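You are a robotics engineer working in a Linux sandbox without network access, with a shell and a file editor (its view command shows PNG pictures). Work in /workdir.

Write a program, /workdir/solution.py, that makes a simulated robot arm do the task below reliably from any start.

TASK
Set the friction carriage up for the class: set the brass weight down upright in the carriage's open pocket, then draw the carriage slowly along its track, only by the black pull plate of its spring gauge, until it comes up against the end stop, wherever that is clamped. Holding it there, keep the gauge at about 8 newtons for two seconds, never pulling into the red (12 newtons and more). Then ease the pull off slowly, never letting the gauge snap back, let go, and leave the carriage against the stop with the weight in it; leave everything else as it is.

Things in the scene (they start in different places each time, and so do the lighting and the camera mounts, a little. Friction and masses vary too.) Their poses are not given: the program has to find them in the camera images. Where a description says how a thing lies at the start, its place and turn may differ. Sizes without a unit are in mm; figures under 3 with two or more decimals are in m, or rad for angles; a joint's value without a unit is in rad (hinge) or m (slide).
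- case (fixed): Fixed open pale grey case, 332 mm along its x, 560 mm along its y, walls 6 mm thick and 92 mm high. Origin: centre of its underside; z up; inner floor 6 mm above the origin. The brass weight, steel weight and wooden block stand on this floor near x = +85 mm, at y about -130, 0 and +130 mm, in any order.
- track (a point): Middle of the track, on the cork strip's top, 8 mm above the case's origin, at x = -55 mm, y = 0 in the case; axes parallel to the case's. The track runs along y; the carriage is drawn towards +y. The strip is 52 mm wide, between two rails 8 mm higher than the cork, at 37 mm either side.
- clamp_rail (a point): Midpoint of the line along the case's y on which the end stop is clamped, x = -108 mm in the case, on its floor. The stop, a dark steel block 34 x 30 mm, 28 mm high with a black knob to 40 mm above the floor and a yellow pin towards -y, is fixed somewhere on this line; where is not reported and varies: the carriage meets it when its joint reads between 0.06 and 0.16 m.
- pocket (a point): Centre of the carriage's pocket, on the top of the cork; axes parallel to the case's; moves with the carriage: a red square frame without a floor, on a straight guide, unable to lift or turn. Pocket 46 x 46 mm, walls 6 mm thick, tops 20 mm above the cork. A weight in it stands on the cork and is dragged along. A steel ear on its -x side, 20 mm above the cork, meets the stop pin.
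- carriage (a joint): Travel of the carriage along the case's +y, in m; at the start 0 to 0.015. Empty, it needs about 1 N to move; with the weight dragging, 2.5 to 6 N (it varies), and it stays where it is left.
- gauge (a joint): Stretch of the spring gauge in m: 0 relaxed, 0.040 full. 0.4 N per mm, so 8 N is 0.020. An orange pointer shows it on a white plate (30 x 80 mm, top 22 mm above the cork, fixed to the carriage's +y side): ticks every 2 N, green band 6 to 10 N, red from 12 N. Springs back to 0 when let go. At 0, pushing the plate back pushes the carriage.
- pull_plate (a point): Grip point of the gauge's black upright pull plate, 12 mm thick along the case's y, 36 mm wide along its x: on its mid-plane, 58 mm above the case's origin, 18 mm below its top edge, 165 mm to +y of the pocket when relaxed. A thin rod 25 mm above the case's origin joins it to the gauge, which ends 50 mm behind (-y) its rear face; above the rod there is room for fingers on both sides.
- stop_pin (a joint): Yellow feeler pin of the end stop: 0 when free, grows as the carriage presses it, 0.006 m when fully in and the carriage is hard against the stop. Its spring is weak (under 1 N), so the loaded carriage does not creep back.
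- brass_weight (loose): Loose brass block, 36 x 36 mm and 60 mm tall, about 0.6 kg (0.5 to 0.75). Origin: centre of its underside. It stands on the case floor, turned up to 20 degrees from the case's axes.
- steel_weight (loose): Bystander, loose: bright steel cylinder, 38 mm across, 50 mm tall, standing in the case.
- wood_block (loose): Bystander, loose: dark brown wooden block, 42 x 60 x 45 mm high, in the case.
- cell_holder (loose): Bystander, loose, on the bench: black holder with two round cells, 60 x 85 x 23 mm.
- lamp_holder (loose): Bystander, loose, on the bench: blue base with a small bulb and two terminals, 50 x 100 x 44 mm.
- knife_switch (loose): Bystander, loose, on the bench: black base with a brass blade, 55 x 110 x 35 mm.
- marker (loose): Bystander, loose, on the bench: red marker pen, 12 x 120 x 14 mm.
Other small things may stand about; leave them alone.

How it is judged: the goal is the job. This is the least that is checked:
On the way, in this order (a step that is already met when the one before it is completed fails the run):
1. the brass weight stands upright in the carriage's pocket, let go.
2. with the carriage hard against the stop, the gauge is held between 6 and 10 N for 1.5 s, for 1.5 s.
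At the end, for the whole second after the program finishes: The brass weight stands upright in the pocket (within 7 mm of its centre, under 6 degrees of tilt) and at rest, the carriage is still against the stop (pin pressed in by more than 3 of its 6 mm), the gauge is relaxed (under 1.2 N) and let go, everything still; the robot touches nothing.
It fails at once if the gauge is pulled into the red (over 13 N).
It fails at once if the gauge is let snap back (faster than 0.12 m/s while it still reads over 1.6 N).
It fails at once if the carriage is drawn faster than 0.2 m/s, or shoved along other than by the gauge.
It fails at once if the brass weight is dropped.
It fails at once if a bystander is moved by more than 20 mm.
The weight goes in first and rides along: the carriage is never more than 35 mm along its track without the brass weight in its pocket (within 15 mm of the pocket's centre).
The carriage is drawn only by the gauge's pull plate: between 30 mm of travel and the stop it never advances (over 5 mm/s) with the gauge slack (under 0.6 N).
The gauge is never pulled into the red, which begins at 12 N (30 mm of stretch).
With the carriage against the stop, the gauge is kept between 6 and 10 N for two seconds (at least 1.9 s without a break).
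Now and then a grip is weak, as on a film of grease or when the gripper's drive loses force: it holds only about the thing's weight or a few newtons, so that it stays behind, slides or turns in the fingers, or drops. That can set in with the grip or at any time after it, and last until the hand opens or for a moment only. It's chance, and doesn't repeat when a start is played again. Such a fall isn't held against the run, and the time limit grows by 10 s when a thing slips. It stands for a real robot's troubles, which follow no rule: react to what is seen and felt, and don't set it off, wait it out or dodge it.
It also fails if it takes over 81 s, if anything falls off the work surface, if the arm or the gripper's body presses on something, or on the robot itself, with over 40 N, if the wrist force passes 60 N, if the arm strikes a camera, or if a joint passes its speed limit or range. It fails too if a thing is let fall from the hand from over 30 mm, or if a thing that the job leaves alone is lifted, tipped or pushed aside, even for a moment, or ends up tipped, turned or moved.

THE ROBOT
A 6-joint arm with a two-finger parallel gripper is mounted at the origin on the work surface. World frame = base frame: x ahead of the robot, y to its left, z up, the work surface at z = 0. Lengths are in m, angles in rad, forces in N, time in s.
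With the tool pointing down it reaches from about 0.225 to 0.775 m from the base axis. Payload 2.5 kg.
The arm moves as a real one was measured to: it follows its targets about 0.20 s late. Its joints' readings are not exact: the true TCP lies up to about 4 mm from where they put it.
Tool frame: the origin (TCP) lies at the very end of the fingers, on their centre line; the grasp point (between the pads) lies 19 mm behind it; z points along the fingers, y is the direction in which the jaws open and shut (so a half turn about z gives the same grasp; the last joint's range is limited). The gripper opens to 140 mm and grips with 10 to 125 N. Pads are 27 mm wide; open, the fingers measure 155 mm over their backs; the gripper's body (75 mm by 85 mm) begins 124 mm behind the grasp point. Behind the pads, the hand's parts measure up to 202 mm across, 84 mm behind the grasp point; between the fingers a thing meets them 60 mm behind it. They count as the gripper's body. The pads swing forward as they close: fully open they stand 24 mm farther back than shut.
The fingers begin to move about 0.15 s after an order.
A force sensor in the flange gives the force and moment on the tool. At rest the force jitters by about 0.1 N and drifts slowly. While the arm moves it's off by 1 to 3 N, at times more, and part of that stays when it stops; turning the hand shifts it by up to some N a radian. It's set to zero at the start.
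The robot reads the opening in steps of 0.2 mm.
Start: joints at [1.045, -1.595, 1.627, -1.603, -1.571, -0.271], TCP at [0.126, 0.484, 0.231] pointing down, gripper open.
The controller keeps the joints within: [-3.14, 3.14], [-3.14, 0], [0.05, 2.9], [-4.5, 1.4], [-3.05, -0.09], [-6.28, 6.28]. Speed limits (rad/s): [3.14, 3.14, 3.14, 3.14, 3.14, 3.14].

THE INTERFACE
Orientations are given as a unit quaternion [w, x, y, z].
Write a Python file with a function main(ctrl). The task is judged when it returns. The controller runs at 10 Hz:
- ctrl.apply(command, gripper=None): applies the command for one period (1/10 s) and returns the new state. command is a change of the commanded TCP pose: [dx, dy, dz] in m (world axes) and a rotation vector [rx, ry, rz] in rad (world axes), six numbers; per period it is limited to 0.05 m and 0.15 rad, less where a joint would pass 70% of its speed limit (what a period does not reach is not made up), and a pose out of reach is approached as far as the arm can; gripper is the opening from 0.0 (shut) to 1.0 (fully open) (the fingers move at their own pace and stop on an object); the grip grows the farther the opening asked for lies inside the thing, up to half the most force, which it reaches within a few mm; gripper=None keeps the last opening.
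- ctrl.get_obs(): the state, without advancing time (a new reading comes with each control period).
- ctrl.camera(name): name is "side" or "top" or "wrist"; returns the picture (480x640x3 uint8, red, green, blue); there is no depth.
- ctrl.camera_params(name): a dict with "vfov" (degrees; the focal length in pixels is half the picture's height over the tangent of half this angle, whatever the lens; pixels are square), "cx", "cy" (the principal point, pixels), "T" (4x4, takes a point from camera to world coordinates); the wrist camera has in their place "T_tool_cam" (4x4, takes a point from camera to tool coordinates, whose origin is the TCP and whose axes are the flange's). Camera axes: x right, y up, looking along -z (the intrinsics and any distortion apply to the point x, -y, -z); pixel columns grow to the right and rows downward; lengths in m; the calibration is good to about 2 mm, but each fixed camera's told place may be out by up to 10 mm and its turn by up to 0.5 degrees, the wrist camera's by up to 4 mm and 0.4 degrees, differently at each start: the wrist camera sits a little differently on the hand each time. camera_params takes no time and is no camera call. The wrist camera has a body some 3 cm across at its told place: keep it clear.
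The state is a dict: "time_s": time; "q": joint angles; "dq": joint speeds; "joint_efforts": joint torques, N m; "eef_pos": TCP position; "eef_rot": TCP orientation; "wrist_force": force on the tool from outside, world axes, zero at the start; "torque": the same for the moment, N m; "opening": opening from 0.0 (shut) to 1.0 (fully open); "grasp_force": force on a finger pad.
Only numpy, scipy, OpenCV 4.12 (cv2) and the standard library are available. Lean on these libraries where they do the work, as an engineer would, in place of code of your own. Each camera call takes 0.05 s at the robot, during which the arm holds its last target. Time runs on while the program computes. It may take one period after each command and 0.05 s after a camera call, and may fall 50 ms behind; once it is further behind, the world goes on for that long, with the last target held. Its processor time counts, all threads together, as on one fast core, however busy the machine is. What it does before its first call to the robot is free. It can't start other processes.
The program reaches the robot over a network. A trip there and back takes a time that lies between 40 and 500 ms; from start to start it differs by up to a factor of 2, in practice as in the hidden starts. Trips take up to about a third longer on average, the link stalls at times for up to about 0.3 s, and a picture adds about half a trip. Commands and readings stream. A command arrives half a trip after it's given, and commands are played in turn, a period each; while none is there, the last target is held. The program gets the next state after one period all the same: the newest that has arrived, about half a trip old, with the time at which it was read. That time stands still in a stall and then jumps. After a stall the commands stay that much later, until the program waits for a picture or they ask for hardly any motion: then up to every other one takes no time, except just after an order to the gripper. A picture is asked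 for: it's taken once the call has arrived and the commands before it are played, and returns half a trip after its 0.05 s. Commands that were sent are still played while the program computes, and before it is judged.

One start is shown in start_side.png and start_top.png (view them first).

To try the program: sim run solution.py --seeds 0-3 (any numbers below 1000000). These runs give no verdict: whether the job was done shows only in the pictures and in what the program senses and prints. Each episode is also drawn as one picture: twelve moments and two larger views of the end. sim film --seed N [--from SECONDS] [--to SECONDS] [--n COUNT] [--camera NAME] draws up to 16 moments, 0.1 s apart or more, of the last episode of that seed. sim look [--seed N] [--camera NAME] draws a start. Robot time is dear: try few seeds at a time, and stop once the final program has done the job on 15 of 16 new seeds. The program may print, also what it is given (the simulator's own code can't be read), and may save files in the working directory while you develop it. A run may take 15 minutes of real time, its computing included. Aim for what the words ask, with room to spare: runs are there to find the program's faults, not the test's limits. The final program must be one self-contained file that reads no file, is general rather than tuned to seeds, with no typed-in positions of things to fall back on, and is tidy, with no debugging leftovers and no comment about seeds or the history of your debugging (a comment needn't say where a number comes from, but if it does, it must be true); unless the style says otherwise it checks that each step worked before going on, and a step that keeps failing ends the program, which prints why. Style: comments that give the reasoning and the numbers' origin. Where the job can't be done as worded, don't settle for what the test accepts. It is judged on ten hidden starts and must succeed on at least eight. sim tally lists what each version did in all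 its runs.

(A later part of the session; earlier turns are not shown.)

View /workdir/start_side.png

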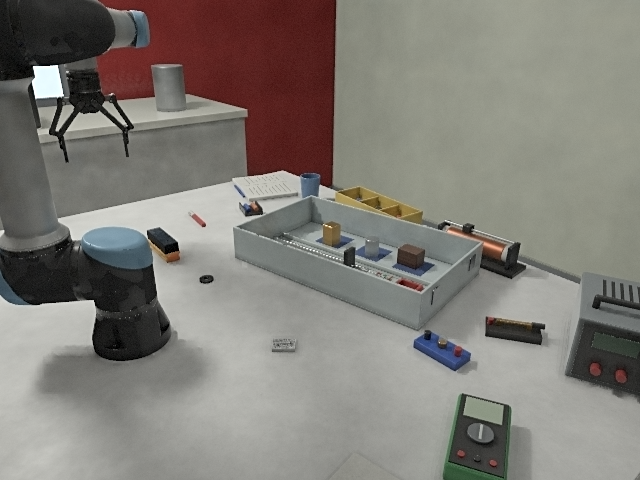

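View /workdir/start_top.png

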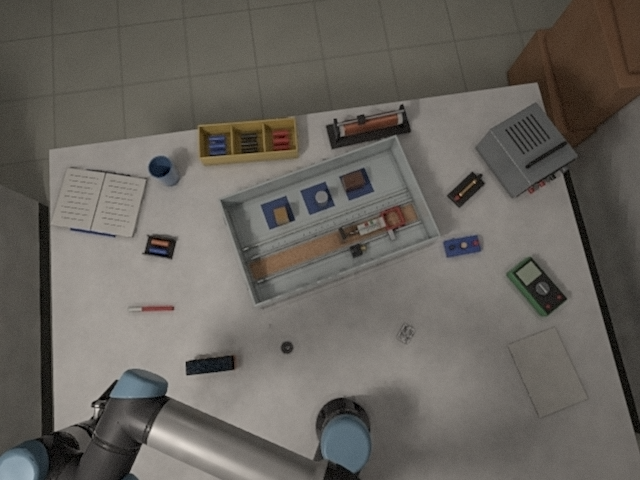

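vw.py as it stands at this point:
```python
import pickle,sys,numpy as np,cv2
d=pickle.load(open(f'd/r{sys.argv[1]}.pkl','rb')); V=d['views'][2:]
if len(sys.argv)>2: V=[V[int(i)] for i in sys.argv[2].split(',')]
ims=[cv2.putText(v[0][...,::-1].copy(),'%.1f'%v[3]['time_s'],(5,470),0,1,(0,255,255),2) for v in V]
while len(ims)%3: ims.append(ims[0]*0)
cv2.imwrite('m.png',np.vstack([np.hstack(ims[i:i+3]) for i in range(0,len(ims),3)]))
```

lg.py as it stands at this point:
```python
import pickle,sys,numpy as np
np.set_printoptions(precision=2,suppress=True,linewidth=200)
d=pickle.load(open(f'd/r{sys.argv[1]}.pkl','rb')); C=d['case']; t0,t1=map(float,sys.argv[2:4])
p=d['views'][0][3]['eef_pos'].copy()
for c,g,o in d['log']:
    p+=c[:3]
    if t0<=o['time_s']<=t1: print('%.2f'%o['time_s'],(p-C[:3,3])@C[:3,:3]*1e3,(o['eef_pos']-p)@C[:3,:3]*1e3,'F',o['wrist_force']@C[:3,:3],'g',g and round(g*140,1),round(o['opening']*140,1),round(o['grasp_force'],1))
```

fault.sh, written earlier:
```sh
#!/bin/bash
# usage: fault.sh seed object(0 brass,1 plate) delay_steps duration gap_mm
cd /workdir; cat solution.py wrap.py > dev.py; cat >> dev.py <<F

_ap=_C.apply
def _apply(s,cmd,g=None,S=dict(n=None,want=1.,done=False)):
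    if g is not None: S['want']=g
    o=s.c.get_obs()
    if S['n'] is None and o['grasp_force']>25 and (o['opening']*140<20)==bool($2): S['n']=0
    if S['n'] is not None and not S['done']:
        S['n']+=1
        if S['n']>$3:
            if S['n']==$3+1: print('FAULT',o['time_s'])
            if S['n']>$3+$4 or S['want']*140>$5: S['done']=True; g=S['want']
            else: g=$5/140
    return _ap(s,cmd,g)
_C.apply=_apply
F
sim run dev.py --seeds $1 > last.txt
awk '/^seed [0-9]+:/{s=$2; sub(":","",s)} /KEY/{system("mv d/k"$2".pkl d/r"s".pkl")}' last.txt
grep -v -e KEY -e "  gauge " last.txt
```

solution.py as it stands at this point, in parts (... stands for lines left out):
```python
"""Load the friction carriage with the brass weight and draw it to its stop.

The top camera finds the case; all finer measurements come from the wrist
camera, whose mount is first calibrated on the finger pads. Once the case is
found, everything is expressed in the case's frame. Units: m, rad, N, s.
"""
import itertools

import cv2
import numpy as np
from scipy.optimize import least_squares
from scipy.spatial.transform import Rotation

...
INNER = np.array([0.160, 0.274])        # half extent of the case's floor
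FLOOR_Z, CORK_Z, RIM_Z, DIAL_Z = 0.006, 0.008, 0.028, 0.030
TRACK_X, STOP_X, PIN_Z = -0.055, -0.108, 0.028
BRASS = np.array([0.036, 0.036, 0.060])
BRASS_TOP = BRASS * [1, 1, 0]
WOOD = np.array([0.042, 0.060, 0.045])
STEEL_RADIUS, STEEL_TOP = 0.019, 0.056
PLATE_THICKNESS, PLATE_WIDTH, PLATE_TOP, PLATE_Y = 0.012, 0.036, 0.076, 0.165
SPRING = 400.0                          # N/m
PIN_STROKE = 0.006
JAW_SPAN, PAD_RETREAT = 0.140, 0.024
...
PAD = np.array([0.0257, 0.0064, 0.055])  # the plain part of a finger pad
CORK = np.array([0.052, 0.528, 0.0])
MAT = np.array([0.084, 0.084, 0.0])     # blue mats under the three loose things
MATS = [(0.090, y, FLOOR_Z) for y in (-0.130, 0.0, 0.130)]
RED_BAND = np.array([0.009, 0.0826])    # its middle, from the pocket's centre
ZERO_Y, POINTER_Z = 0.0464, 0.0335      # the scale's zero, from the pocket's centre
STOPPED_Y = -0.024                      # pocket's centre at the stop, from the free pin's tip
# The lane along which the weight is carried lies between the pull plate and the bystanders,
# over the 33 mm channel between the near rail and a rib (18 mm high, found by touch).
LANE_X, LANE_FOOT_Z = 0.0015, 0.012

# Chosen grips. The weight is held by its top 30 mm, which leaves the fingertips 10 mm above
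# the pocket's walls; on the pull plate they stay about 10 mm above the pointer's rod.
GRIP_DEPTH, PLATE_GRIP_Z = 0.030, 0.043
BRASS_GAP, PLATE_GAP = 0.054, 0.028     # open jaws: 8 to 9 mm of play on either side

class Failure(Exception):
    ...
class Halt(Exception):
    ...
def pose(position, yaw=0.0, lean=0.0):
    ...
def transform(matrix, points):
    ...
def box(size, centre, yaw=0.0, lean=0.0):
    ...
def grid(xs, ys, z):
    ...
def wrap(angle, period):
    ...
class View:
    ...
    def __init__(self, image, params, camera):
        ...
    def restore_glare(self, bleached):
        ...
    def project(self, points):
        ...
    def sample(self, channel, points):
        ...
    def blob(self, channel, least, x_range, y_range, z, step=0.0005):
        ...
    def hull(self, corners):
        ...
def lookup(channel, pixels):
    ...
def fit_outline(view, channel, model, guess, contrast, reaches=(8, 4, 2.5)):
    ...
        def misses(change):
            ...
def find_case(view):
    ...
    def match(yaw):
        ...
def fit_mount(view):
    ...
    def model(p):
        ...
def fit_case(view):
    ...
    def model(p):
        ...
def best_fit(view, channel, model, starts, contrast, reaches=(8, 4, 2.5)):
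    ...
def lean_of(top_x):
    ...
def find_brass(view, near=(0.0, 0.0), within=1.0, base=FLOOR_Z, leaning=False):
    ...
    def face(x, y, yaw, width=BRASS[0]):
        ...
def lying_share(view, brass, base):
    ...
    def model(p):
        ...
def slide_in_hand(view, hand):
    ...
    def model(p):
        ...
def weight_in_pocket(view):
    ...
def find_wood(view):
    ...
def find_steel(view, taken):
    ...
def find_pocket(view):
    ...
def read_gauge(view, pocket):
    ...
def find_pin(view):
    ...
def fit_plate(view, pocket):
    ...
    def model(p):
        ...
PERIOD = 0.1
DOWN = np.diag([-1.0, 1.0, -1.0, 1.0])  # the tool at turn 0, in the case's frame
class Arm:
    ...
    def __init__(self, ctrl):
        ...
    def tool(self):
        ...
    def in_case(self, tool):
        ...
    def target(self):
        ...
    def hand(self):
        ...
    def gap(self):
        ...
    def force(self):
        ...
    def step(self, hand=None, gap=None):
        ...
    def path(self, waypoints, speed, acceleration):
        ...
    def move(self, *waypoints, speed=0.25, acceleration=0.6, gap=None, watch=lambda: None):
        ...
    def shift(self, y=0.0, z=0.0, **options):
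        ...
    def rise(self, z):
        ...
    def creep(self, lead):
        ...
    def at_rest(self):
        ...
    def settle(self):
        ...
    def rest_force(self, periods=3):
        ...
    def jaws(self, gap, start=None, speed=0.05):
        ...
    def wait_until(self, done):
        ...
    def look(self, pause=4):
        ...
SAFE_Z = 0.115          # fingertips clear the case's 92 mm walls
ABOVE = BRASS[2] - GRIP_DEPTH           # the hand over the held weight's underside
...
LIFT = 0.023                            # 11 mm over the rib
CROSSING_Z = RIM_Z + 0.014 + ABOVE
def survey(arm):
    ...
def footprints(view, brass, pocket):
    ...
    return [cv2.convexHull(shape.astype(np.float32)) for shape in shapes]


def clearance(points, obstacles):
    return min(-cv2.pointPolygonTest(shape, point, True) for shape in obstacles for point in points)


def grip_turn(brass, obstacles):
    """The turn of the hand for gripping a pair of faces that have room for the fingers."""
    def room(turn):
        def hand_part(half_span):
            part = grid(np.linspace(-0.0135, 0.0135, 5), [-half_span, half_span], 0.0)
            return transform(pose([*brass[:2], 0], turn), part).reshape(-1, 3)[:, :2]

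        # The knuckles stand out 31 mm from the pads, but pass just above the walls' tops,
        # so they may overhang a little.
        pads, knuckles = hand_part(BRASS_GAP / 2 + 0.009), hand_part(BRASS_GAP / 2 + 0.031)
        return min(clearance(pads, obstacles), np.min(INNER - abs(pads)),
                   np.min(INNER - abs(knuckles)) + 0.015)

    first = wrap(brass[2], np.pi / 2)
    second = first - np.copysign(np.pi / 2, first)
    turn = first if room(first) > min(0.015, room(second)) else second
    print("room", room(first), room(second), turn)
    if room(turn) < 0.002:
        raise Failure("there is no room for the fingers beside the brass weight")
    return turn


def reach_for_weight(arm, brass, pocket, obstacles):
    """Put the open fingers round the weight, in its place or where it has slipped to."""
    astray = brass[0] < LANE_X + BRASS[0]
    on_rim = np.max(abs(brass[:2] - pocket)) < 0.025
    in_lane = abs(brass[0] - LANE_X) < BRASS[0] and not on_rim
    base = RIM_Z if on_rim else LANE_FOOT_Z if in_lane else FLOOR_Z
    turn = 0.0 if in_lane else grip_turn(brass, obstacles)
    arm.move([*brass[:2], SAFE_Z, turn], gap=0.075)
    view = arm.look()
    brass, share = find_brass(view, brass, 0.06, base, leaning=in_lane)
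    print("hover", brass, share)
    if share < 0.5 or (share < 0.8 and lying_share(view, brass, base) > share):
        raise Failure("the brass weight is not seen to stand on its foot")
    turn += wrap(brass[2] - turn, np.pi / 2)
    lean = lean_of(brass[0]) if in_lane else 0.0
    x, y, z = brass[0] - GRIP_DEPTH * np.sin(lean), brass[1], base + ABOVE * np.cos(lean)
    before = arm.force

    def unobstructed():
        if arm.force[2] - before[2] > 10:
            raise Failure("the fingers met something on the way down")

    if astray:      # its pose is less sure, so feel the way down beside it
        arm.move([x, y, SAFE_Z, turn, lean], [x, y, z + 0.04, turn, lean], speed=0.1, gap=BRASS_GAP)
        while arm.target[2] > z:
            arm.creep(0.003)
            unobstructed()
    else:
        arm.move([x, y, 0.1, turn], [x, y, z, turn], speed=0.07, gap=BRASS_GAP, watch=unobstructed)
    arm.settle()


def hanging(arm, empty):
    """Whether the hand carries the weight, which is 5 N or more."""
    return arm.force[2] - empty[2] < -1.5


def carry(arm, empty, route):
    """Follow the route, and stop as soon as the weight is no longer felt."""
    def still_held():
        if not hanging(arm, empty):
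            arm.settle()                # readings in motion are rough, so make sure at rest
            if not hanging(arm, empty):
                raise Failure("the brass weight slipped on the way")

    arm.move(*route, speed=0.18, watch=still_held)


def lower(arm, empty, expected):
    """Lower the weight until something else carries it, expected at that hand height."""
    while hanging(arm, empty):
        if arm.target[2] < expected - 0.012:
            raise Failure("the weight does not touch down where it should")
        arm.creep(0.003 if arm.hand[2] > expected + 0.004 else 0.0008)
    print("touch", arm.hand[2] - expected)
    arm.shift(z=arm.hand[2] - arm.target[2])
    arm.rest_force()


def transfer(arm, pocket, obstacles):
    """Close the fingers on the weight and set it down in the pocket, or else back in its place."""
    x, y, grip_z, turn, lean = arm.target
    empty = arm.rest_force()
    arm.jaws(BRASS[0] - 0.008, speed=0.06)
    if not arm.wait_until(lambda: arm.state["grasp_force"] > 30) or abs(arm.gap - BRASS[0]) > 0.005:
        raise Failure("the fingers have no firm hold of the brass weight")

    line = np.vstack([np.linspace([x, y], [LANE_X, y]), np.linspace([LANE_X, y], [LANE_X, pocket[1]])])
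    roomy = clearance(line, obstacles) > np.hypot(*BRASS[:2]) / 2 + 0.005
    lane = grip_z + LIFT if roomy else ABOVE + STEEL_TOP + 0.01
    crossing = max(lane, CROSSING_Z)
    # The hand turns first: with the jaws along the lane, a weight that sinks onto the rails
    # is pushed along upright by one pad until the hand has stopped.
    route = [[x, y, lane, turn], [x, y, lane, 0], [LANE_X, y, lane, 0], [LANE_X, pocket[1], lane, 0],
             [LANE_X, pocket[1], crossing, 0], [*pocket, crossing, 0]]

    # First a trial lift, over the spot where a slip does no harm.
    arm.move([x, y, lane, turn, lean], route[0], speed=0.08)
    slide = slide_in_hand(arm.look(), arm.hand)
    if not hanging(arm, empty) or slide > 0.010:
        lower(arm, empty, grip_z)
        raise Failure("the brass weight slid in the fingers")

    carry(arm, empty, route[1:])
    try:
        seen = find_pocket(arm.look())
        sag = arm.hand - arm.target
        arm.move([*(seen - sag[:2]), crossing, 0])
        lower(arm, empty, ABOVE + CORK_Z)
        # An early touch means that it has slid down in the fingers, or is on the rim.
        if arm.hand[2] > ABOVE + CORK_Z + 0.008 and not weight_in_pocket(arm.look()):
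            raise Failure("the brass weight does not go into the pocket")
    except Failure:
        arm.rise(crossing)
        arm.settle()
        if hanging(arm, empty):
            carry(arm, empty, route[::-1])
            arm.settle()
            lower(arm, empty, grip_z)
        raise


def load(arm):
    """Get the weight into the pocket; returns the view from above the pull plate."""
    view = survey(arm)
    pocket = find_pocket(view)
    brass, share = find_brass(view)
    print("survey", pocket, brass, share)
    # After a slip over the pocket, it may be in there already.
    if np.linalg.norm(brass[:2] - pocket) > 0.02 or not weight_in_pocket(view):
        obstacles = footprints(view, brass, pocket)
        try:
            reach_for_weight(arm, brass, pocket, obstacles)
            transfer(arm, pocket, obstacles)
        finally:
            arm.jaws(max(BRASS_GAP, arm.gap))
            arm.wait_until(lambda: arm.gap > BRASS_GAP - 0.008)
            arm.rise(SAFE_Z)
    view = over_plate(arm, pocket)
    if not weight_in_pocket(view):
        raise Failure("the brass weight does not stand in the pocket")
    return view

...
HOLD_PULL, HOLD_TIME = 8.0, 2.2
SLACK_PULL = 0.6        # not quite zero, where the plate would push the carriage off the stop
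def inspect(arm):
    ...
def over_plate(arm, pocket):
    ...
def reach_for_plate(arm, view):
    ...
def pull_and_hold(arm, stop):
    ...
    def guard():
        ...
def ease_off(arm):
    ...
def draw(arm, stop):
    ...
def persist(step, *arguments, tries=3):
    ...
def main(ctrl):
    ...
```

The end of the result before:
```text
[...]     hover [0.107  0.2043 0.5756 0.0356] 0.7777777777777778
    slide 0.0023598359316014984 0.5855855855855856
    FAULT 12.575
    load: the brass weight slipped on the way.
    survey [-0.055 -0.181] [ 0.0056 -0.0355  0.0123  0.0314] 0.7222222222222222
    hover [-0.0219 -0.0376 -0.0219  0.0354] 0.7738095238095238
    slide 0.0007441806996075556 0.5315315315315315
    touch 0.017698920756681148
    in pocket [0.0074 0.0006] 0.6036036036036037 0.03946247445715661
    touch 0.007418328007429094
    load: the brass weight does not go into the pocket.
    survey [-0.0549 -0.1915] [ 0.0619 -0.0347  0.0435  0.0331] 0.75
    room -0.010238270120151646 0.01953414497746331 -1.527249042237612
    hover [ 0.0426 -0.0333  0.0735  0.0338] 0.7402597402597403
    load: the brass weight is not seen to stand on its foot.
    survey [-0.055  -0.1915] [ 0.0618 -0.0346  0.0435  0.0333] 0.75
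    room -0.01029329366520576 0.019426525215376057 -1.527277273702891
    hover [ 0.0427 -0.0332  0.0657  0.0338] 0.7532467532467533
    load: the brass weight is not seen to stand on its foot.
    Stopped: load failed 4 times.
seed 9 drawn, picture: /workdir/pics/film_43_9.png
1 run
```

```bash
cd /workdir; python3 vw.py 11 3,4,5; cp m.png z.png;  python3 vw.py 9 3,4,5,6,7,8; python3 -c "
import cv2,numpy as np
cv2.imwrite('m.png',np.vstack([cv2.imread('z.png'),cv2.imread('m.png')]))"; python3 lg.py 9 20 31 | awk 'NR%2'
```

View /workdir/m.png

```text
20.00 [-10.09 -37.39  77.18] [-0.03 -0.02  2.35] F [-3.65  5.02 -0.11] g None 53.9 0.0
20.20 [-10.09 -37.39  75.69] [-0.03 -0.02  1.99] F [-3.39  4.96 -0.05] g None 53.9 0.0
20.40 [-10.09 -37.39  73.93] [ 0.01 -0.03  2.15] F [-3.82  5.12  0.21] g None 53.9 0.0
20.60 [-10.09 -37.39  72.18] [-0.03 -0.    2.1 ] F [-3.65  4.86 -0.  ] g None 53.9 0.0
20.80 [-10.09 -37.39  70.49] [ 0.01 -0.    2.1 ] F [-3.37  4.96 -0.04] g None 53.9 0.0
21.00 [-10.09 -37.39  68.72] [-0.01  0.    2.1 ] F [-3.41  4.82 -0.02] g None 53.9 0.0
21.20 [-10.09 -37.39  67.04] [-0.03 -0.01  2.08] F [-3.47  4.93 -0.29] g None 53.9 0.0
21.40 [-10.09 -37.39  65.29] [-0.03  0.03  2.06] F [-3.63  4.94  0.29] g None 53.9 0.0
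21.60 [-10.09 -37.39  63.58] [-0.02 -0.01  2.08] F [-3.59  5.06 -0.27] g None 53.9 0.0
21.80 [-10.09 -37.39  61.79] [-0.01 -0.02  2.15] F [-3.42  5.21  0.17] g None 53.9 0.0
22.00 [-10.09 -37.39  60.09] [-0.03 -0.03  2.1 ] F [-3.54  5.09  0.07] g None 53.9 0.0
22.20 [-10.09 -37.39  58.33] [-0.03 -0.03  2.12] F [-3.57  5.14  0.13] g None 53.9 0.0
22.40 [-10.09 -37.39  56.64] [ 0.01 -0.01  2.11] F [-3.65  5.17  0.03] g None 53.9 0.0
22.60 [-10.09 -37.39  54.89] [-0.02 -0.01  2.11] F [-3.35  4.96 -0.02] g None 53.9 0.0
22.80 [-10.09 -37.39  53.18] [-0.03 -0.    2.09] F [-3.61  4.85  0.08] g None 53.9 0.0
23.00 [-10.09 -37.39  51.5 ] [-0.02 -0.02  2.04] F [-3.8   5.26  0.27] g None 53.9 0.0
23.20 [-10.09 -37.39  49.73] [-0.03 -0.01  2.12] F [-3.79  4.6  -0.04] g None 53.9 0.0
23.40 [-10.09 -37.39  47.98] [-0.01 -0.01  2.13] F [-3.56  5.41  0.11] g None 53.9 0.0
23.60 [-10.09 -37.39  46.26] [-0.01 -0.02  2.13] F [-3.68  4.94 -0.02] g None 53.9 0.0
23.80 [-10.09 -37.39  44.57] [-0.02 -0.01  2.05] F [-3.5   4.89 -0.28] g None 53.9 0.0
24.00 [-10.09 -37.39  42.84] [-0.05 -0.02  2.05] F [-3.5   4.7  -0.14] g None 53.9 0.0
24.20 [-10.09 -37.39  41.1 ] [-0.02 -0.05  2.11] F [-3.47  4.92 -0.08] g None 53.9 0.0
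24.40 [-10.09 -37.39  39.37] [-0.02  0.03  2.06] F [-3.45  4.79  0.05] g None 53.9 0.0
24.60 [-10.09 -37.39  39.37] [-0.02 -0.02  0.52] F [-3.22  4.63 -0.07] g None 53.9 0.0
24.80 [-10.09 -37.39  39.37] [-0.02  0.01  0.08] F [-3.45  4.8   0.46] g None 53.9 0.0
25.00 [-10.09 -37.39  39.37] [-0.02  0.01 -0.01] F [-3.56  4.93  0.09] g None 53.9 0.0
25.20 [-10.09 -37.39  39.37] [-0.05  0.04 -0.06] F [-3.55  5.03  0.06] g 43.6 53.9 0.0
25.40 [-10.09 -37.39  39.37] [-0.01  0.01 -0.01] F [-3.48  4.88  0.09] g 33.2 43.6 0.0
25.60 [-10.09 -37.39  39.37] [ 0.15 -0.01  0.29] F [-5.98  6.04  4.1 ] g None 34.6 39.9
25.80 [-10.09 -37.39  50.93] [ -0.07   0.07 -10.85] F [-1.44  4.49 -5.69] g None 33.8 61.5
26.00 [-10.09 -37.39  62.37] [ -0.23   0.31 -14.2 ] F [-0.43  5.24 -6.03] g None 33.8 61.5
26.20 [-10.09 -37.39  62.37] [-0.38  0.14 -3.9 ] F [-3.98  5.33 -5.26] g None 33.8 61.7
26.40 [-10.09 -37.39  62.37] [-0.37  0.11 -1.31] F [-3.44  4.98 -5.73] g None 33.8 61.7
26.60 [-10.09 -37.39  62.37] [-0.32  0.12 -0.92] F [-3.5   4.68 -5.94] g None 33.8 61.7
26.80 [-10.09 -37.39  62.37] [-0.29  0.15 -0.82] F [-3.77  4.72 -5.49] g None 33.8 61.7
27.00 [-10.09 -37.39  62.37] [-0.32  0.13 -0.81] F [-3.75  4.89 -5.11] g None 33.8 61.7
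27.20 [-10.09 -37.39  62.37] [-0.29  0.13 -0.78] F [-3.35  4.91 -5.63] g None 33.8 61.7
27.40 [-10.09 -37.39  62.37] [-0.22  0.14 -0.68] F [-2.65  4.7  -5.45] g None 33.8 61.7
27.60 [-10.09 -37.39  62.37] [-0.22  0.25 -0.64] F [-3.06  4.85 -5.28] g None 33.8 61.7
27.94 [ -9.74 -37.39  62.37] [-0.7   0.21 -0.59] F [-3.14  4.71 -5.62] g None 33.8 61.7
28.14 [  1.6  -55.12  62.37] [-9.69 17.9  -0.53] F [-4.58  5.   -5.47] g None 33.8 61.7
28.34 [  1.54 -90.01  62.37] [-1.82 38.79 -0.48] F [-2.88  5.77 -5.15] g None 33.8 61.7
28.54 [   1.49 -124.91   62.37] [-0.16 42.4  -0.5 ] F [-3.45  4.81 -6.18] g None 33.8 61.7
28.74 [   1.43 -159.8    62.37] [ 0.11 42.85 -0.53] F [-3.37  5.4  -5.06] g None 33.8 61.7
28.94 [  -2.73 -180.73   72.21] [  4.26  28.96 -10.39] F [-3.87  4.67 -5.93] g None 33.8 61.7
29.14 [ -37.63 -180.67   72.21] [32.98  5.66 -4.65] F [-1.77  3.9  -4.76] g None 33.8 61.7
29.34 [ -55.08 -180.64   72.21] [24.63  0.66 -1.1 ] F [-4.06  4.55 -5.34] g None 33.8 61.7
29.54 [ -55.08 -180.64   72.21] [ 5.12  0.14 -0.55] F [-4.19  4.41 -5.39] g None 33.8 61.7
29.74 [ -55.08 -180.64   72.21] [ 0.45  0.21 -0.58] F [-3.44  5.11 -5.12] g None 33.8 61.7
30.08 [ -55.66 -189.47   72.21] [ 0.31  8.57 -0.59] F [-3.1   5.18 -5.37] g None 33.8 61.7
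30.28 [ -55.85 -192.41   70.71] [0.08 5.41 0.92] F [-2.66  5.17 -5.35] g None 33.8 61.7
30.48 [ -55.85 -192.41   68.38] [-0.24  1.11  1.98] F [-3.69  4.95 -5.55] g None 33.8 61.7
30.68 [ -55.85 -192.41   66.27] [-0.3   0.41  1.92] F [-3.16  4.93 -5.21] g None 33.8 61.7
30.88 [ -55.85 -192.41   64.22] [-0.29  0.3   1.9 ] F [-3.3   4.98 -4.88] g None 33.8 61.7
```

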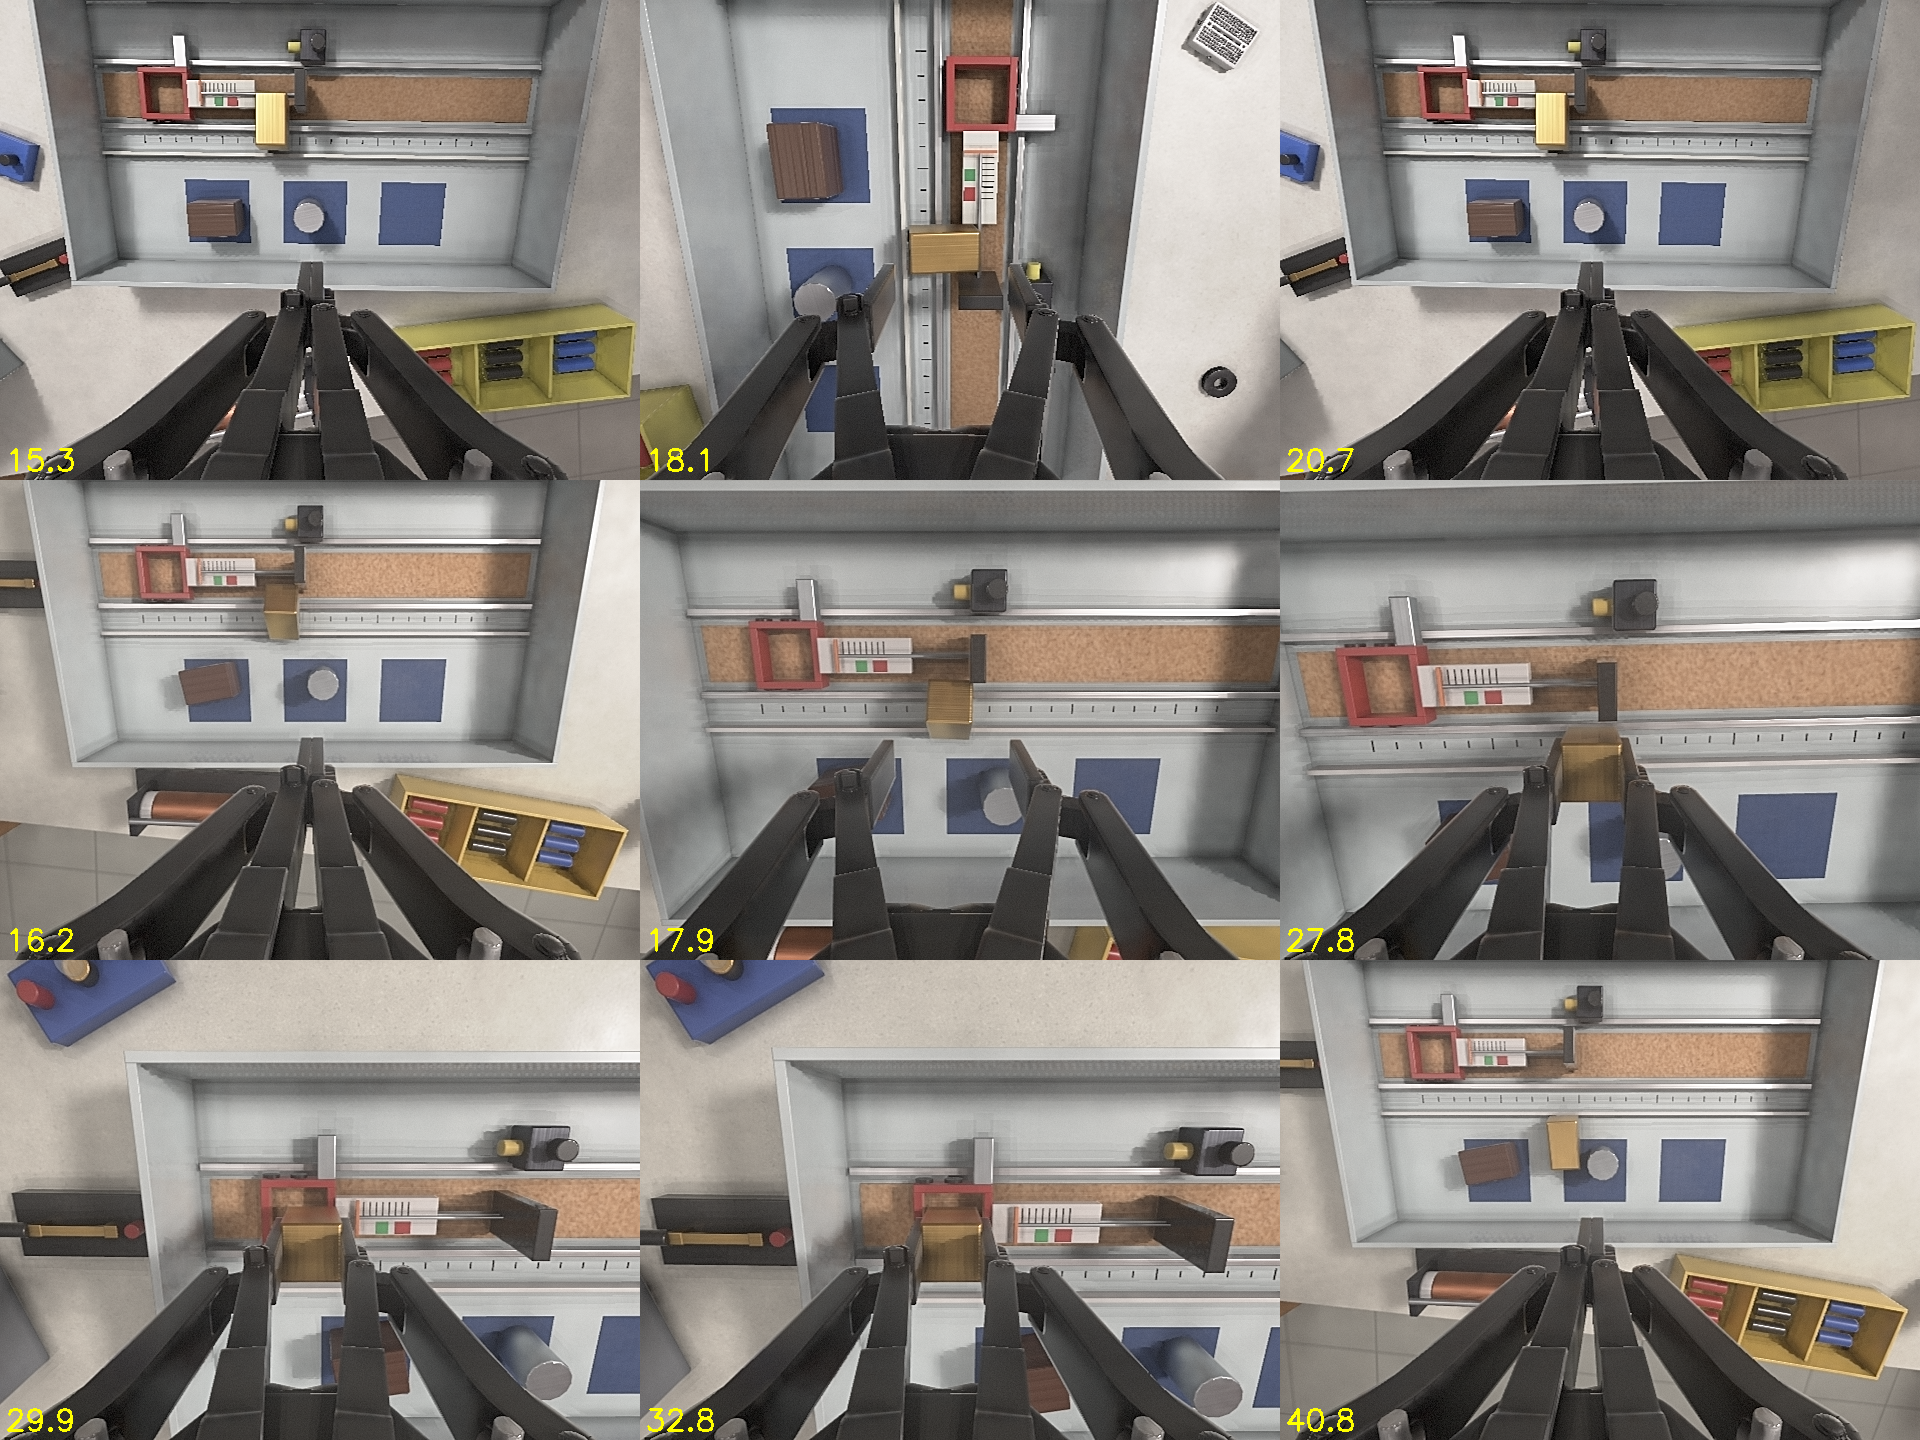

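```bash
cd /workdir; python3 - <<'E'
s=open('p2.py').read()
a=s.index("def grip_turn"); b=s.index("def reach_for_weight")
s=s[:a]+'''def finger_room(brass, turn, obstacles):
    """The least distance of the fingers, round the weight at this turn, from anything else."""
    def hand_part(beyond):
        out = BRASS_GAP / 2 + beyond
        part = grid(np.linspace(-0.0135, 0.0135, 5), np.linspace(-out, out, 9), 0.0)
        return transform(pose([*brass[:2], 0], turn), part).reshape(-1, 3)[:, :2]

    # The knuckles stand out 31 mm from the pads' faces, but pass just above the walls' tops,
    # so they may overhang a little.
    pads, knuckles = hand_part(0.009), hand_part(0.031)
    return min(clearance(pads, obstacles), np.min(INNER - abs(pads)),
               np.min(INNER - abs(knuckles)) + 0.015)


def grip_turn(brass, obstacles):
    """The smaller turn that fits a pair of faces, unless it is tight and the other is better."""
    small = wrap(brass[2], np.pi / 2)
    turns = small, small - np.copysign(np.pi / 2, small)
    return max(turns, key=lambda turn: min(finger_room(brass, turn, obstacles), 0.015))


'''+s[b:]
s=s.replace('''    lean = lean_of(brass[0]) if in_lane else 0.0
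''','''    if finger_room(brass, turn, obstacles) < 0.002:
        raise Failure("there is no room for the fingers beside the brass weight")
    lean = lean_of(brass[0]) if in_lane else 0.0
''')
a=s.index("    # The hand turns first"); b=s.index("def load(")
s=s[:a]+'''
    # First a trial lift, over the spot where a slip does no harm.
    arm.move([x, y, lane, turn, lean], [x, y, lane, turn], speed=0.08)
    slide = slide_in_hand(arm.look(), arm.hand)
    if not hanging(arm, empty) or slide > 0.010:
        lower(arm, empty, grip_z)
        raise Failure("the brass weight slid in the fingers")

    def still_held():
        if not hanging(arm, empty):
            arm.settle()                # readings in motion are rough, so make sure at rest
            if not hanging(arm, empty):
                raise Failure("the brass weight slipped on the way")

    # The hand turns first: with the jaws along the lane, a weight that sinks onto the rails
    # is pushed along by one pad, not tipped, until the hand has stopped. The pocket is
    # approached across the track, the one way in which a touch cannot shove the carriage.
    arm.move([x, y, lane, 0], [LANE_X, y, lane, 0], [LANE_X, pocket[1], lane, 0],
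             [LANE_X, pocket[1], crossing, 0], [*pocket, crossing, 0], speed=0.18, watch=still_held)
    set_down(arm, empty, pocket)


def set_down(arm, empty, pocket):
    """Lower the weight from over the pocket until it stands on the cork."""
    with contextlib.suppress(Failure):  # the survey's figure, good to 2 mm, would also do
        pocket = find_pocket(arm.look())
    x, y = pocket - (arm.hand - arm.target)[:2]         # allow for the arm's sag
    seated, z = ABOVE + CORK_Z, arm.target[2]
    # The jaws centre the weight along the track, but it can shift or tilt across it.
    for aside in (0.0, -0.004, 0.004):
        arm.rise(z)
        arm.move([x + aside, y, z, 0])
        arm.settle()
        lower(arm, empty, seated)
        # An early touch means that it has slid down in the fingers, or is on the rim.
        if arm.hand[2] < seated + 0.008 or weight_in_pocket(arm.look()):
            return
        z = arm.target[2] + 0.005
    raise Failure("the brass weight catches on the pocket's rim")


'''+s[b:]
a=s.index("def carry("); b=s.index("def lower(")
s=s[:a]+s[b:]
s=s.replace("set it down in the pocket, or else back in its place.","carry it to the pocket.").replace("on the weight and carry it to the pocket.","on the weight, carry it to the pocket and set it down.")
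open('p2.py','w').write(s)
s=open('p1.py').read()
s=s.replace("import itertools","import contextlib\nimport itertools")
open('p1.py','w').write(s)
E
cat p1.py p2.py > solution.py; ./fault.sh 9 0 40 100 35.93; ./fault.sh 2 0 23 3 36.3
```

```text
seed 9: ran (28.12 s, 0.44 s of it while the program computed)
  peaks (forces smoothed over 0.04 s; joint_speed as a share of its limit): {'wrist_N': 5.79, 'joint_speed': 0.44}
  printed:
    survey [-0.0551 -0.1809] [0.1064 0.204  0.5671 0.0357] 0.8909090909090909
    hover [0.1067 0.2043 0.5693 0.0355] 0.8271604938271605
    slide 0.0021937255810850075 0.5855855855855856
    FAULT 13.1917
    load: the brass weight slipped on the way.
    survey [-0.055 -0.181] [ 0.0027 -0.1491  0.2377  0.0426] 0.5
    hover [-0.0081 -0.1594  0.1329  0.0352] 0.44047619047619047
    load: the brass weight is not seen to stand on its foot.
    survey [-0.055  -0.1811] [ 0.0029 -0.1468  0.0329  0.0421] 0.43283582089552236
    hover [-0.0074 -0.1601  1.7032  0.0339] 0.42857142857142855
    load: the brass weight is not seen to stand on its foot.
    survey [-0.055  -0.1811] [ 0.0032 -0.1475  1.6126  0.0414] 0.44776119402985076
    hover [-0.009  -0.1604  1.618   0.0339] 0.525
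    load: the brass weight is not seen to stand on its foot.
    Stopped: load failed 4 times.
seed 9 drawn, picture: /workdir/pics/film_44_9.png
1 run
seed 2: ran (26.52 s, 0.57 s of it while the program computed)
  peaks (forces smoothed over 0.04 s; joint_speed as a share of its limit): {'wrist_N': 8.06, 'joint_speed': 0.43}
  printed:
    survey [-0.0549 -0.1868] [ 0.075   0.0321 -0.1843  0.0359] 0.9642857142857143
    hover [ 0.0746  0.0317 -0.1831  0.0359] 0.9876543209876543
    slide 0.002189236059244289 0.5688073394495413
    FAULT 10.9417
    load: the brass weight slipped on the way.
    survey [-0.055  -0.1871] [-0.0128 -0.1373  0.1683  0.036 ] 0.6557377049180327
    hover [-0.0093 -0.1409  0.1015  0.0328] 0.6103896103896104
    load: the brass weight is not seen to stand on its foot.
    survey [-0.0548 -0.1872] [-0.012  -0.1371  0.1906  0.0362] 0.6290322580645161
    hover [-0.0091 -0.141   0.096   0.0327] 0.6493506493506493
    load: the brass weight is not seen to stand on its foot.
    survey [-0.0548 -0.1871] [-0.0123 -0.1371  0.1806  0.0362] 0.6935483870967742
    hover [-0.0093 -0.1408  0.0948  0.0331] 0.6363636363636364
    load: the brass weight is not seen to stand on its foot.
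    Stopped: load failed 4 times.
seed 2 drawn, picture: /workdir/pics/film_45_2.png
1 run
```

```bash
cd /workdir; python3 vw.py 9 2,3,4; cp m.png z.png;  python3 vw.py 2 2,3,4; python3 -c "
import cv2,numpy as np
cv2.imwrite('m.png',np.vstack([cv2.imread('z.png'),cv2.imread('m.png')]))"; python3 lg.py 9 13 14.6;python3 lg.py 2 10.8 12.4
```

View /workdir/m.png

```text
13.09 [  1.69 -75.41  59.01] [ 0.02 43.2  -0.52] F [-3.63  5.48 -5.67] g None 33.8 61.6
13.19 [  1.71 -92.97  59.01] [-0.01 43.18 -0.53] F [-4.33  4.35 -4.77] g None 33.8 61.6
13.29 [   1.72 -110.53   59.01] [ 0.   43.21 -0.58] F [-3.26  4.96 -5.01] g 35.9 33.8 61.6
13.39 [   1.73 -128.08   59.01] [ 0.01 43.17 -0.54] F [-3.8   4.87 -5.49] g 35.9 33.8 61.6
13.49 [   1.74 -145.64   59.01] [ 0.1  43.15 -0.43] F [-3.44  5.42 -3.01] g 35.9 36.0 1.4
13.59 [   1.76 -163.2    59.01] [ 0.17 43.15 -0.19] F [-3.56  6.43 -1.48] g 35.9 36.0 1.4
13.69 [   1.76 -163.2    59.01] [ 0.23 25.56 -0.14] F [-3.92  5.86 -1.08] g 35.9 36.0 1.3
13.79 [   1.76 -163.2    59.01] [ 0.07 11.07 -0.05] F [-4.12  4.7   0.33] g 35.9 36.0 1.4
13.89 [   1.76 -163.2    59.01] [-0.02  4.32 -0.05] F [-4.36  5.65  1.15] g 35.9 36.0 1.5
13.99 [   1.76 -163.2    59.01] [-0.07  1.66 -0.04] F [-4.1   6.3   0.96] g 35.9 36.0 1.5
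14.09 [   1.76 -163.2    59.01] [-0.06  0.67 -0.03] F [-4.22  6.38  0.7 ] g 35.9 36.0 1.5
14.19 [   1.76 -163.2    59.01] [-0.08  0.36 -0.04] F [-4.1   6.56  0.53] g 40.5 36.0 1.5
14.29 [   1.76 -163.2    59.01] [-0.03  0.25  0.  ] F [-4.03  6.32  0.44] g 45.0 36.0 1.5
14.39 [   1.76 -163.2    59.01] [0.02 0.05 0.01] F [-3.09  5.26 -0.73] g 49.5 40.6 0.0
14.49 [   1.76 -163.2    59.01] [-0.03  0.   -0.03] F [-3.21  5.1  -0.33] g 54.0 45.0 0.0
14.59 [   1.76 -163.2    59.01] [-0.02  0.01 -0.02] F [-3.24  4.97 -0.37] g None 49.6 0.0
10.85 [  1.71 -79.82  58.8 ] [ 0.04 48.97 -0.63] F [-1.71  2.56 -6.85] g None 34.0 61.6
10.94 [  1.73 -97.51  58.8 ] [-0.11 50.63 -0.64] F [-1.7   2.69 -6.79] g None 34.0 61.6
11.05 [   1.75 -115.2    58.8 ] [-0.15 49.26 -0.65] F [-1.63  3.44 -6.33] g 36.3 34.0 61.6
11.15 [   1.77 -132.89   58.8 ] [-0.18 49.3  -0.65] F [-1.78  3.27 -7.34] g 36.3 34.0 61.6
11.25 [   1.79 -150.58   58.8 ] [ 0.04 49.24 -0.47] F [-2.13  2.91 -0.07] g 36.3 36.2 0.0
11.35 [   1.79 -150.58   58.8 ] [ 0.14 31.68 -0.22] F [-3.86  3.88 -1.44] g 28.0 36.2 1.1
11.45 [   1.79 -150.58   58.8 ] [ 0.16 15.23 -0.15] F [-2.11  2.28 -0.14] g None 36.2 0.4
11.55 [   1.79 -150.58   58.8 ] [-0.08  6.19  0.08] F [-5.73  5.02  5.57] g None 33.0 62.5
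11.65 [   1.79 -150.58   58.8 ] [-0.13  2.45  0.11] F [-5.21  5.11  5.07] g None 33.0 62.5
11.75 [   1.79 -150.58   58.8 ] [-0.2   1.14  0.09] F [-4.83  5.59  4.98] g None 33.0 62.5
11.85 [   1.79 -150.58   58.8 ] [-0.2   0.63  0.1 ] F [-4.79  5.66  5.07] g None 33.0 62.5
11.95 [   1.79 -150.58   58.8 ] [-0.22  0.42  0.06] F [-4.89  5.63  5.18] g 37.2 33.0 62.5
12.05 [   1.79 -150.58   58.8 ] [-0.21  0.39  0.06] F [-4.74  5.66  5.01] g 41.4 33.0 62.5
12.15 [   1.79 -150.58   58.8 ] [-0.17  0.2  -0.09] F [-2.27  3.87 -0.41] g 45.6 37.2 0.3
12.25 [   1.79 -150.58   58.8 ] [-0.04 -0.01 -0.02] F [-1.24  2.94  0.08] g 49.8 41.4 0.0
12.35 [   1.79 -150.58   58.8 ] [-0.02  0.01 -0.03] F [-1.1   2.82 -0.04] g 54.0 45.6 0.0
```

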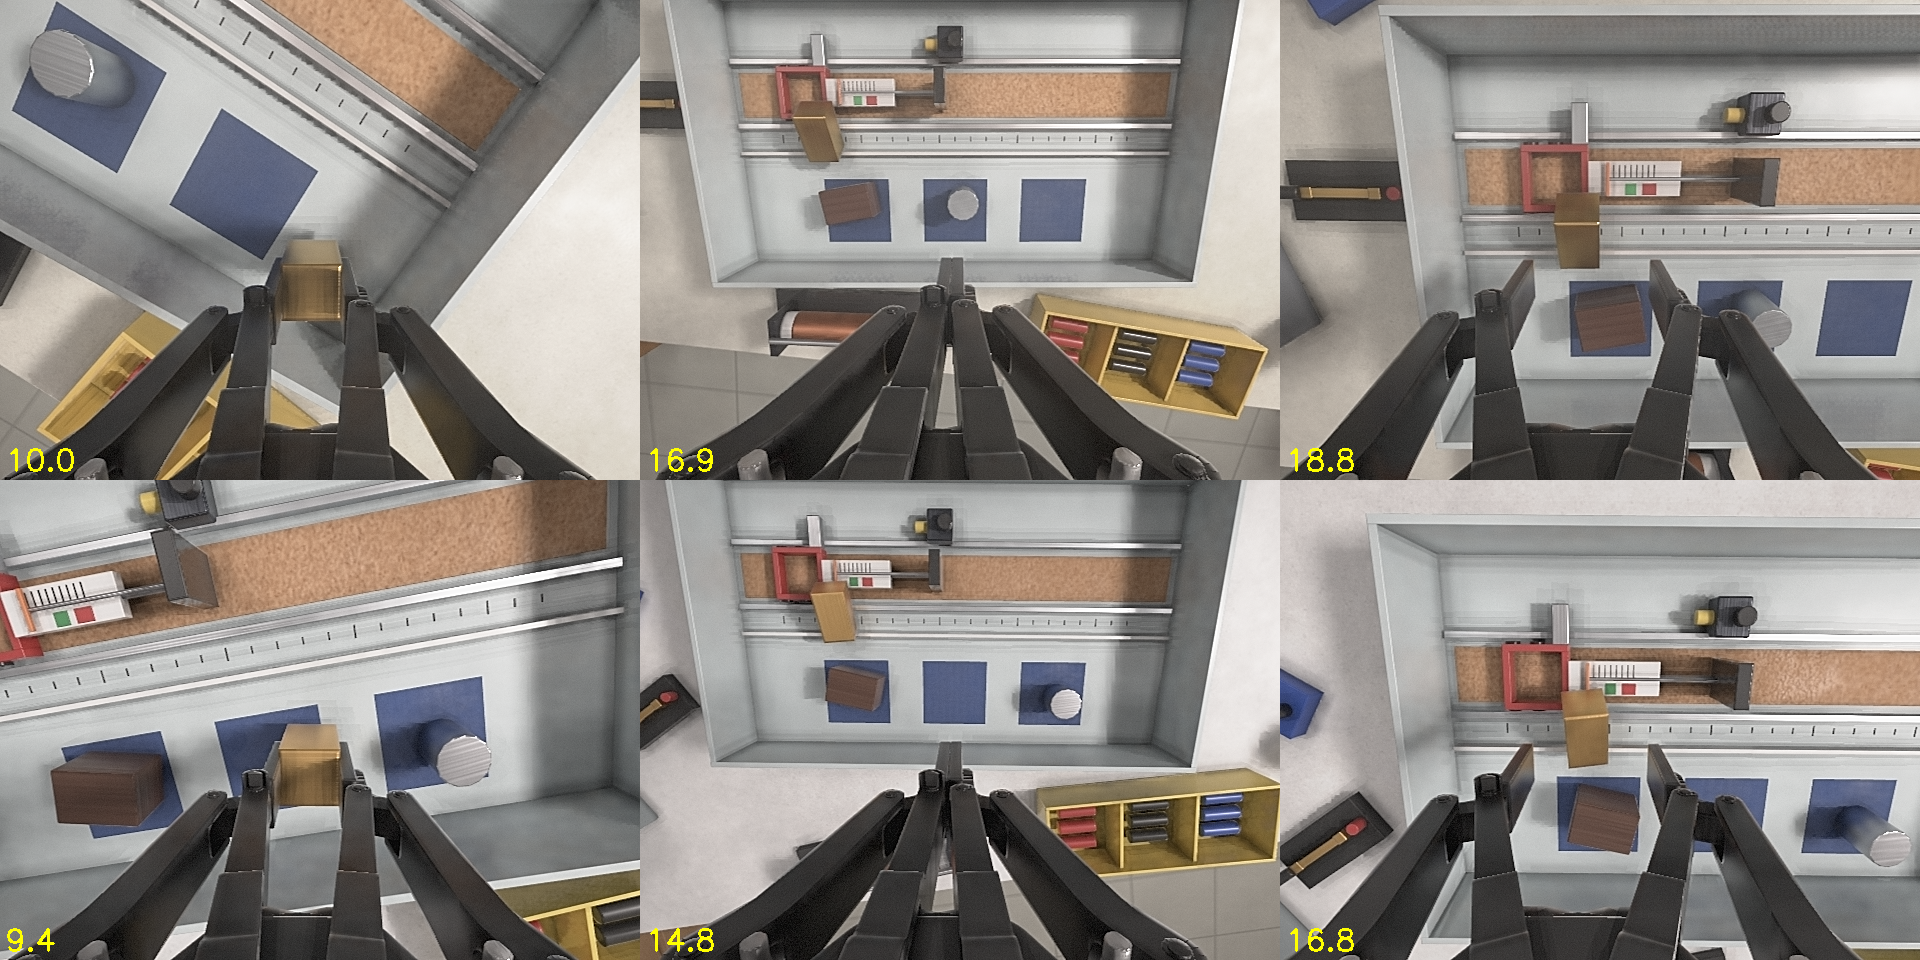

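```bash
cd /workdir; sed -i 's/^LANE_X, LANE_FOOT_Z = 0.0015, 0.012/LANE_X, LANE_FOOT_Z = -0.0015, 0.014/' p1.py; cat p1.py p2.py > solution.py; ./fault.sh 9 0 38 100 35.93; ./fault.sh 2 0 21 3 36.3
```

```text
seed 9: ran (58.45 s, 0.42 s of it while the program computed)
  peaks (forces smoothed over 0.04 s; joint_speed as a share of its limit): {'wrist_N': 9.77, 'joint_speed': 0.44}
  printed:
    survey [-0.0551 -0.1808] [0.1064 0.2041 0.5708 0.0356] 0.8727272727272727
    hover [0.1071 0.2044 0.575  0.0358] 0.7901234567901234
    slide 0.0023532499555464857 0.6216216216216216
    FAULT 13.05
    load: the brass weight slipped on the way.
    survey [-0.0549 -0.181 ] [-0.0033 -0.1435 -0.0091  0.0362] 0.8870967741935484
    hover [-0.0025 -0.1415 -0.0029  0.036 ] 0.9882352941176471
    slide 0.00013029386028827255 0.5855855855855856
    touch -0.002704269077395148
    in pocket [0.0016 0.0019] 0.9634146341463414 0.03576814710080348
    plate 0.1649890661890346 0.7230769230769231
    Held 7.9 N against the stop.
    end -0.00018173391044833814 -0.05086594606254065
    in pocket [ 0.0018 -0.0027] 1.0 0.0357703937508259
    Done: the loaded carriage rests against the stop with the gauge relaxed.
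seed 9 drawn, picture: /workdir/pics/film_46_9.png
1 run
seed 2: ran (72.02 s, 0.48 s of it while the program computed)
  peaks (forces smoothed over 0.04 s; joint_speed as a share of its limit): {'wrist_N': 9.61, 'joint_speed': 0.43}
  printed:
    survey [-0.0549 -0.1869] [ 0.0751  0.0322 -0.1838  0.0358] 0.9821428571428571
    hover [ 0.0746  0.0317 -0.1804  0.0358] 0.9876543209876543
    slide 0.002380185572557935 0.6330275229357798
    FAULT 10.875
    load: the brass weight slipped on the way.
    survey [-0.0549 -0.1868] [-0.0031 -0.1135 -0.0084  0.0361] 1.0
    hover [-0.0037 -0.1119  0.0032  0.036 ] 0.9882352941176471
    slide 0.021806265872469317 0.6796116504854369
    touch 0.022732273692470925
    load: the brass weight slid in the fingers.
    survey [-0.0549 -0.1866] [-0.0034 -0.1133  1.5658  0.0362] 0.9833333333333333
    hover [-0.0041 -0.1118  1.5794  0.036 ] 0.9882352941176471
    slide 0.00036688317151862496 0.7837837837837838
    touch -0.0028493465916382757
    in pocket [-0.0003  0.002 ] 0.975609756097561 0.03595661083871097
    plate 0.16452379248337926 0.7230769230769231
    Held 7.9 N against the stop.
    end 5.924098041648618e-06 -0.0736743265005654
    in pocket [-0.0004 -0.0028] 0.975609756097561 0.035598244505369345
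    Done: the loaded carriage rests against the stop with the gauge relaxed.
seed 2 drawn, picture: /workdir/pics/film_47_2.png
1 run
```

```bash
cd /workdir; python3 lg.py 2 21.5 26
```

```text
21.54 [  -2.61 -111.89   51.81] [-0.01  0.    2.13] F [-1.48  2.95  0.18] g None 53.9 0.0
21.64 [  -2.61 -111.89   50.98] [-0.03 -0.02  2.2 ] F [-1.47  2.66  0.23] g None 53.9 0.0
21.74 [  -2.61 -111.89   50.21] [0.   0.01 2.19] F [-1.63  2.64  0.27] g None 53.9 0.0
21.84 [  -2.61 -111.89   49.43] [-0.01  0.01  2.17] F [-1.24  2.36  0.13] g None 53.9 0.0
21.93 [  -2.61 -111.89   48.63] [-0.01  0.01  2.24] F [-1.39  2.28  0.22] g None 53.9 0.0
22.04 [  -2.61 -111.89   47.91] [-0.03  0.04  2.09] F [-1.5   2.37 -0.09] g None 53.9 0.0
22.14 [  -2.61 -111.89   47.03] [-0.03 -0.01  2.21] F [-1.66  2.65  0.25] g None 53.9 0.0
22.24 [  -2.61 -111.89   46.27] [-0.01 -0.    2.2 ] F [-1.26  2.63  0.16] g None 53.9 0.0
22.34 [  -2.61 -111.89   45.5 ] [-0.    0.01  2.18] F [-1.29  2.58  0.31] g None 53.9 0.0
22.44 [  -2.61 -111.89   44.72] [-0.01 -0.01  2.15] F [-1.66  2.01  0.1 ] g None 53.9 0.0
22.54 [  -2.61 -111.89   43.9 ] [-0.01  0.02  2.21] F [-1.6   2.07  0.22] g None 53.9 0.0
22.64 [  -2.61 -111.89   43.9 ] [-0.03  0.02  1.4 ] F [-1.63  2.39  0.43] g None 53.9 0.0
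22.74 [  -2.61 -111.89   43.9 ] [-0.03 -0.01  0.65] F [-1.64  2.32  0.34] g None 53.9 0.0
22.84 [  -2.61 -111.89   43.9 ] [-0.    0.01  0.26] F [-1.63  2.44  0.15] g None 53.9 0.0
22.94 [  -2.61 -111.89   43.9 ] [-0.02 -0.01  0.08] F [-1.64  2.61  0.38] g None 53.9 0.0
23.04 [  -2.61 -111.89   43.9 ] [-0.06  0.03 -0.03] F [-1.62  2.73  0.35] g None 53.9 0.0
23.14 [  -2.61 -111.89   43.9 ] [-0.    0.01 -0.01] F [-1.74  2.62  0.46] g None 53.9 0.0
23.24 [  -2.61 -111.89   43.9 ] [-0.05 -0.03 -0.04] F [-1.83  2.62  0.41] g 48.7 53.9 0.0
23.34 [  -2.61 -111.89   43.9 ] [-0.04 -0.02 -0.04] F [-1.57  2.6   0.56] g 43.6 53.9 0.0
23.44 [  -2.61 -111.89   43.9 ] [-0.02 -0.01 -0.03] F [-1.85  2.43  0.55] g 38.4 49.0 0.0
23.54 [  -2.61 -111.89   43.9 ] [-0.04  0.02 -0.03] F [-1.74  2.48  0.41] g 33.2 43.8 0.0
23.64 [  -2.61 -111.89   43.9 ] [-0.   -0.   -0.02] F [-1.64  2.54  0.21] g 28.0 38.6 0.0
23.74 [  -2.61 -111.89   43.9 ] [ 0.05 -0.11  0.17] F [-3.54  2.67  3.93] g None 34.8 41.8
23.84 [  -2.61 -111.89   47.1 ] [ 0.08 -0.13 -2.92] F [-3.34  2.48  5.  ] g None 34.2 61.2
23.93 [  -2.61 -111.89   53.52] [-0.   -0.09 -9.3 ] F [-1.4   1.73 -1.13] g None 34.2 61.2
24.04 [  -2.61 -111.89   59.93] [ -0.36   0.1  -14.35] F [-1.63  2.03 -4.36] g None 34.0 61.4
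24.14 [  -2.61 -111.89   66.35] [ -0.38   0.06 -16.77] F [-1.25  2.77 -3.84] g None 33.8 61.4
24.24 [  -2.61 -111.89   66.9 ] [ -0.3    0.08 -11.77] F [-1.71  2.64 -3.71] g None 33.4 61.4
24.34 [  -2.61 -111.89   66.9 ] [-0.26  0.1  -6.13] F [-2.37  2.27 -3.12] g None 33.0 61.4
24.44 [  -2.61 -111.89   66.9 ] [-0.19  0.09 -2.66] F [-1.84  2.83 -3.3 ] g None 32.8 61.4
24.54 [  -2.61 -111.89   66.9 ] [-0.17  0.09 -1.19] F [-1.86  2.82 -2.45] g None 32.6 61.4
24.64 [  -2.61 -111.89   66.9 ] [-0.17  0.07 -0.62] F [-1.87  2.63 -2.44] g None 32.6 61.4
24.74 [  -2.61 -111.89   66.9 ] [-0.22  0.08 -0.46] F [-1.92  2.71 -2.53] g None 32.6 61.4
25.05 [  -2.61 -111.89   65.4 ] [-0.21  0.08  1.24] F [-1.68  2.37 -2.73] g None 32.6 61.4
25.15 [  -2.61 -111.89   63.9 ] [-0.16  0.09  2.7 ] F [-2.71  3.11  0.32] g None 32.6 61.5
25.25 [  -2.61 -111.89   66.63] [ 0.06 -0.02 -0.3 ] F [-4.26  3.65  7.72] g None 32.6 62.4
25.35 [  -2.61 -111.89   66.63] [ 0.34  0.02 -0.87] F [-2.95  3.77  7.81] g None 32.6 63.3
25.45 [  -2.61 -111.89   66.63] [ 0.18  0.03 -0.68] F [-0.85  2.9  -1.41] g None 32.6 62.4
25.55 [  -2.61 -111.89   66.63] [-0.11  0.08 -0.57] F [-1.33  2.35 -3.21] g None 32.6 62.1
25.65 [  -2.61 -111.89   66.63] [-0.12  0.03 -0.39] F [-1.11  2.52 -3.34] g 36.9 32.6 61.9
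25.74 [  -2.61 -111.89   66.63] [-0.15  0.09 -0.33] F [-1.04  2.51 -3.14] g 41.2 32.6 61.8
25.85 [  -2.61 -111.89   66.63] [-0.18  0.07 -0.29] F [-1.64  2.58  0.11] g 45.5 36.8 0.0
25.95 [  -2.61 -111.89   66.63] [-0.02  0.   -0.02] F [-1.46  2.72 -0.28] g 49.7 41.0 0.0
```

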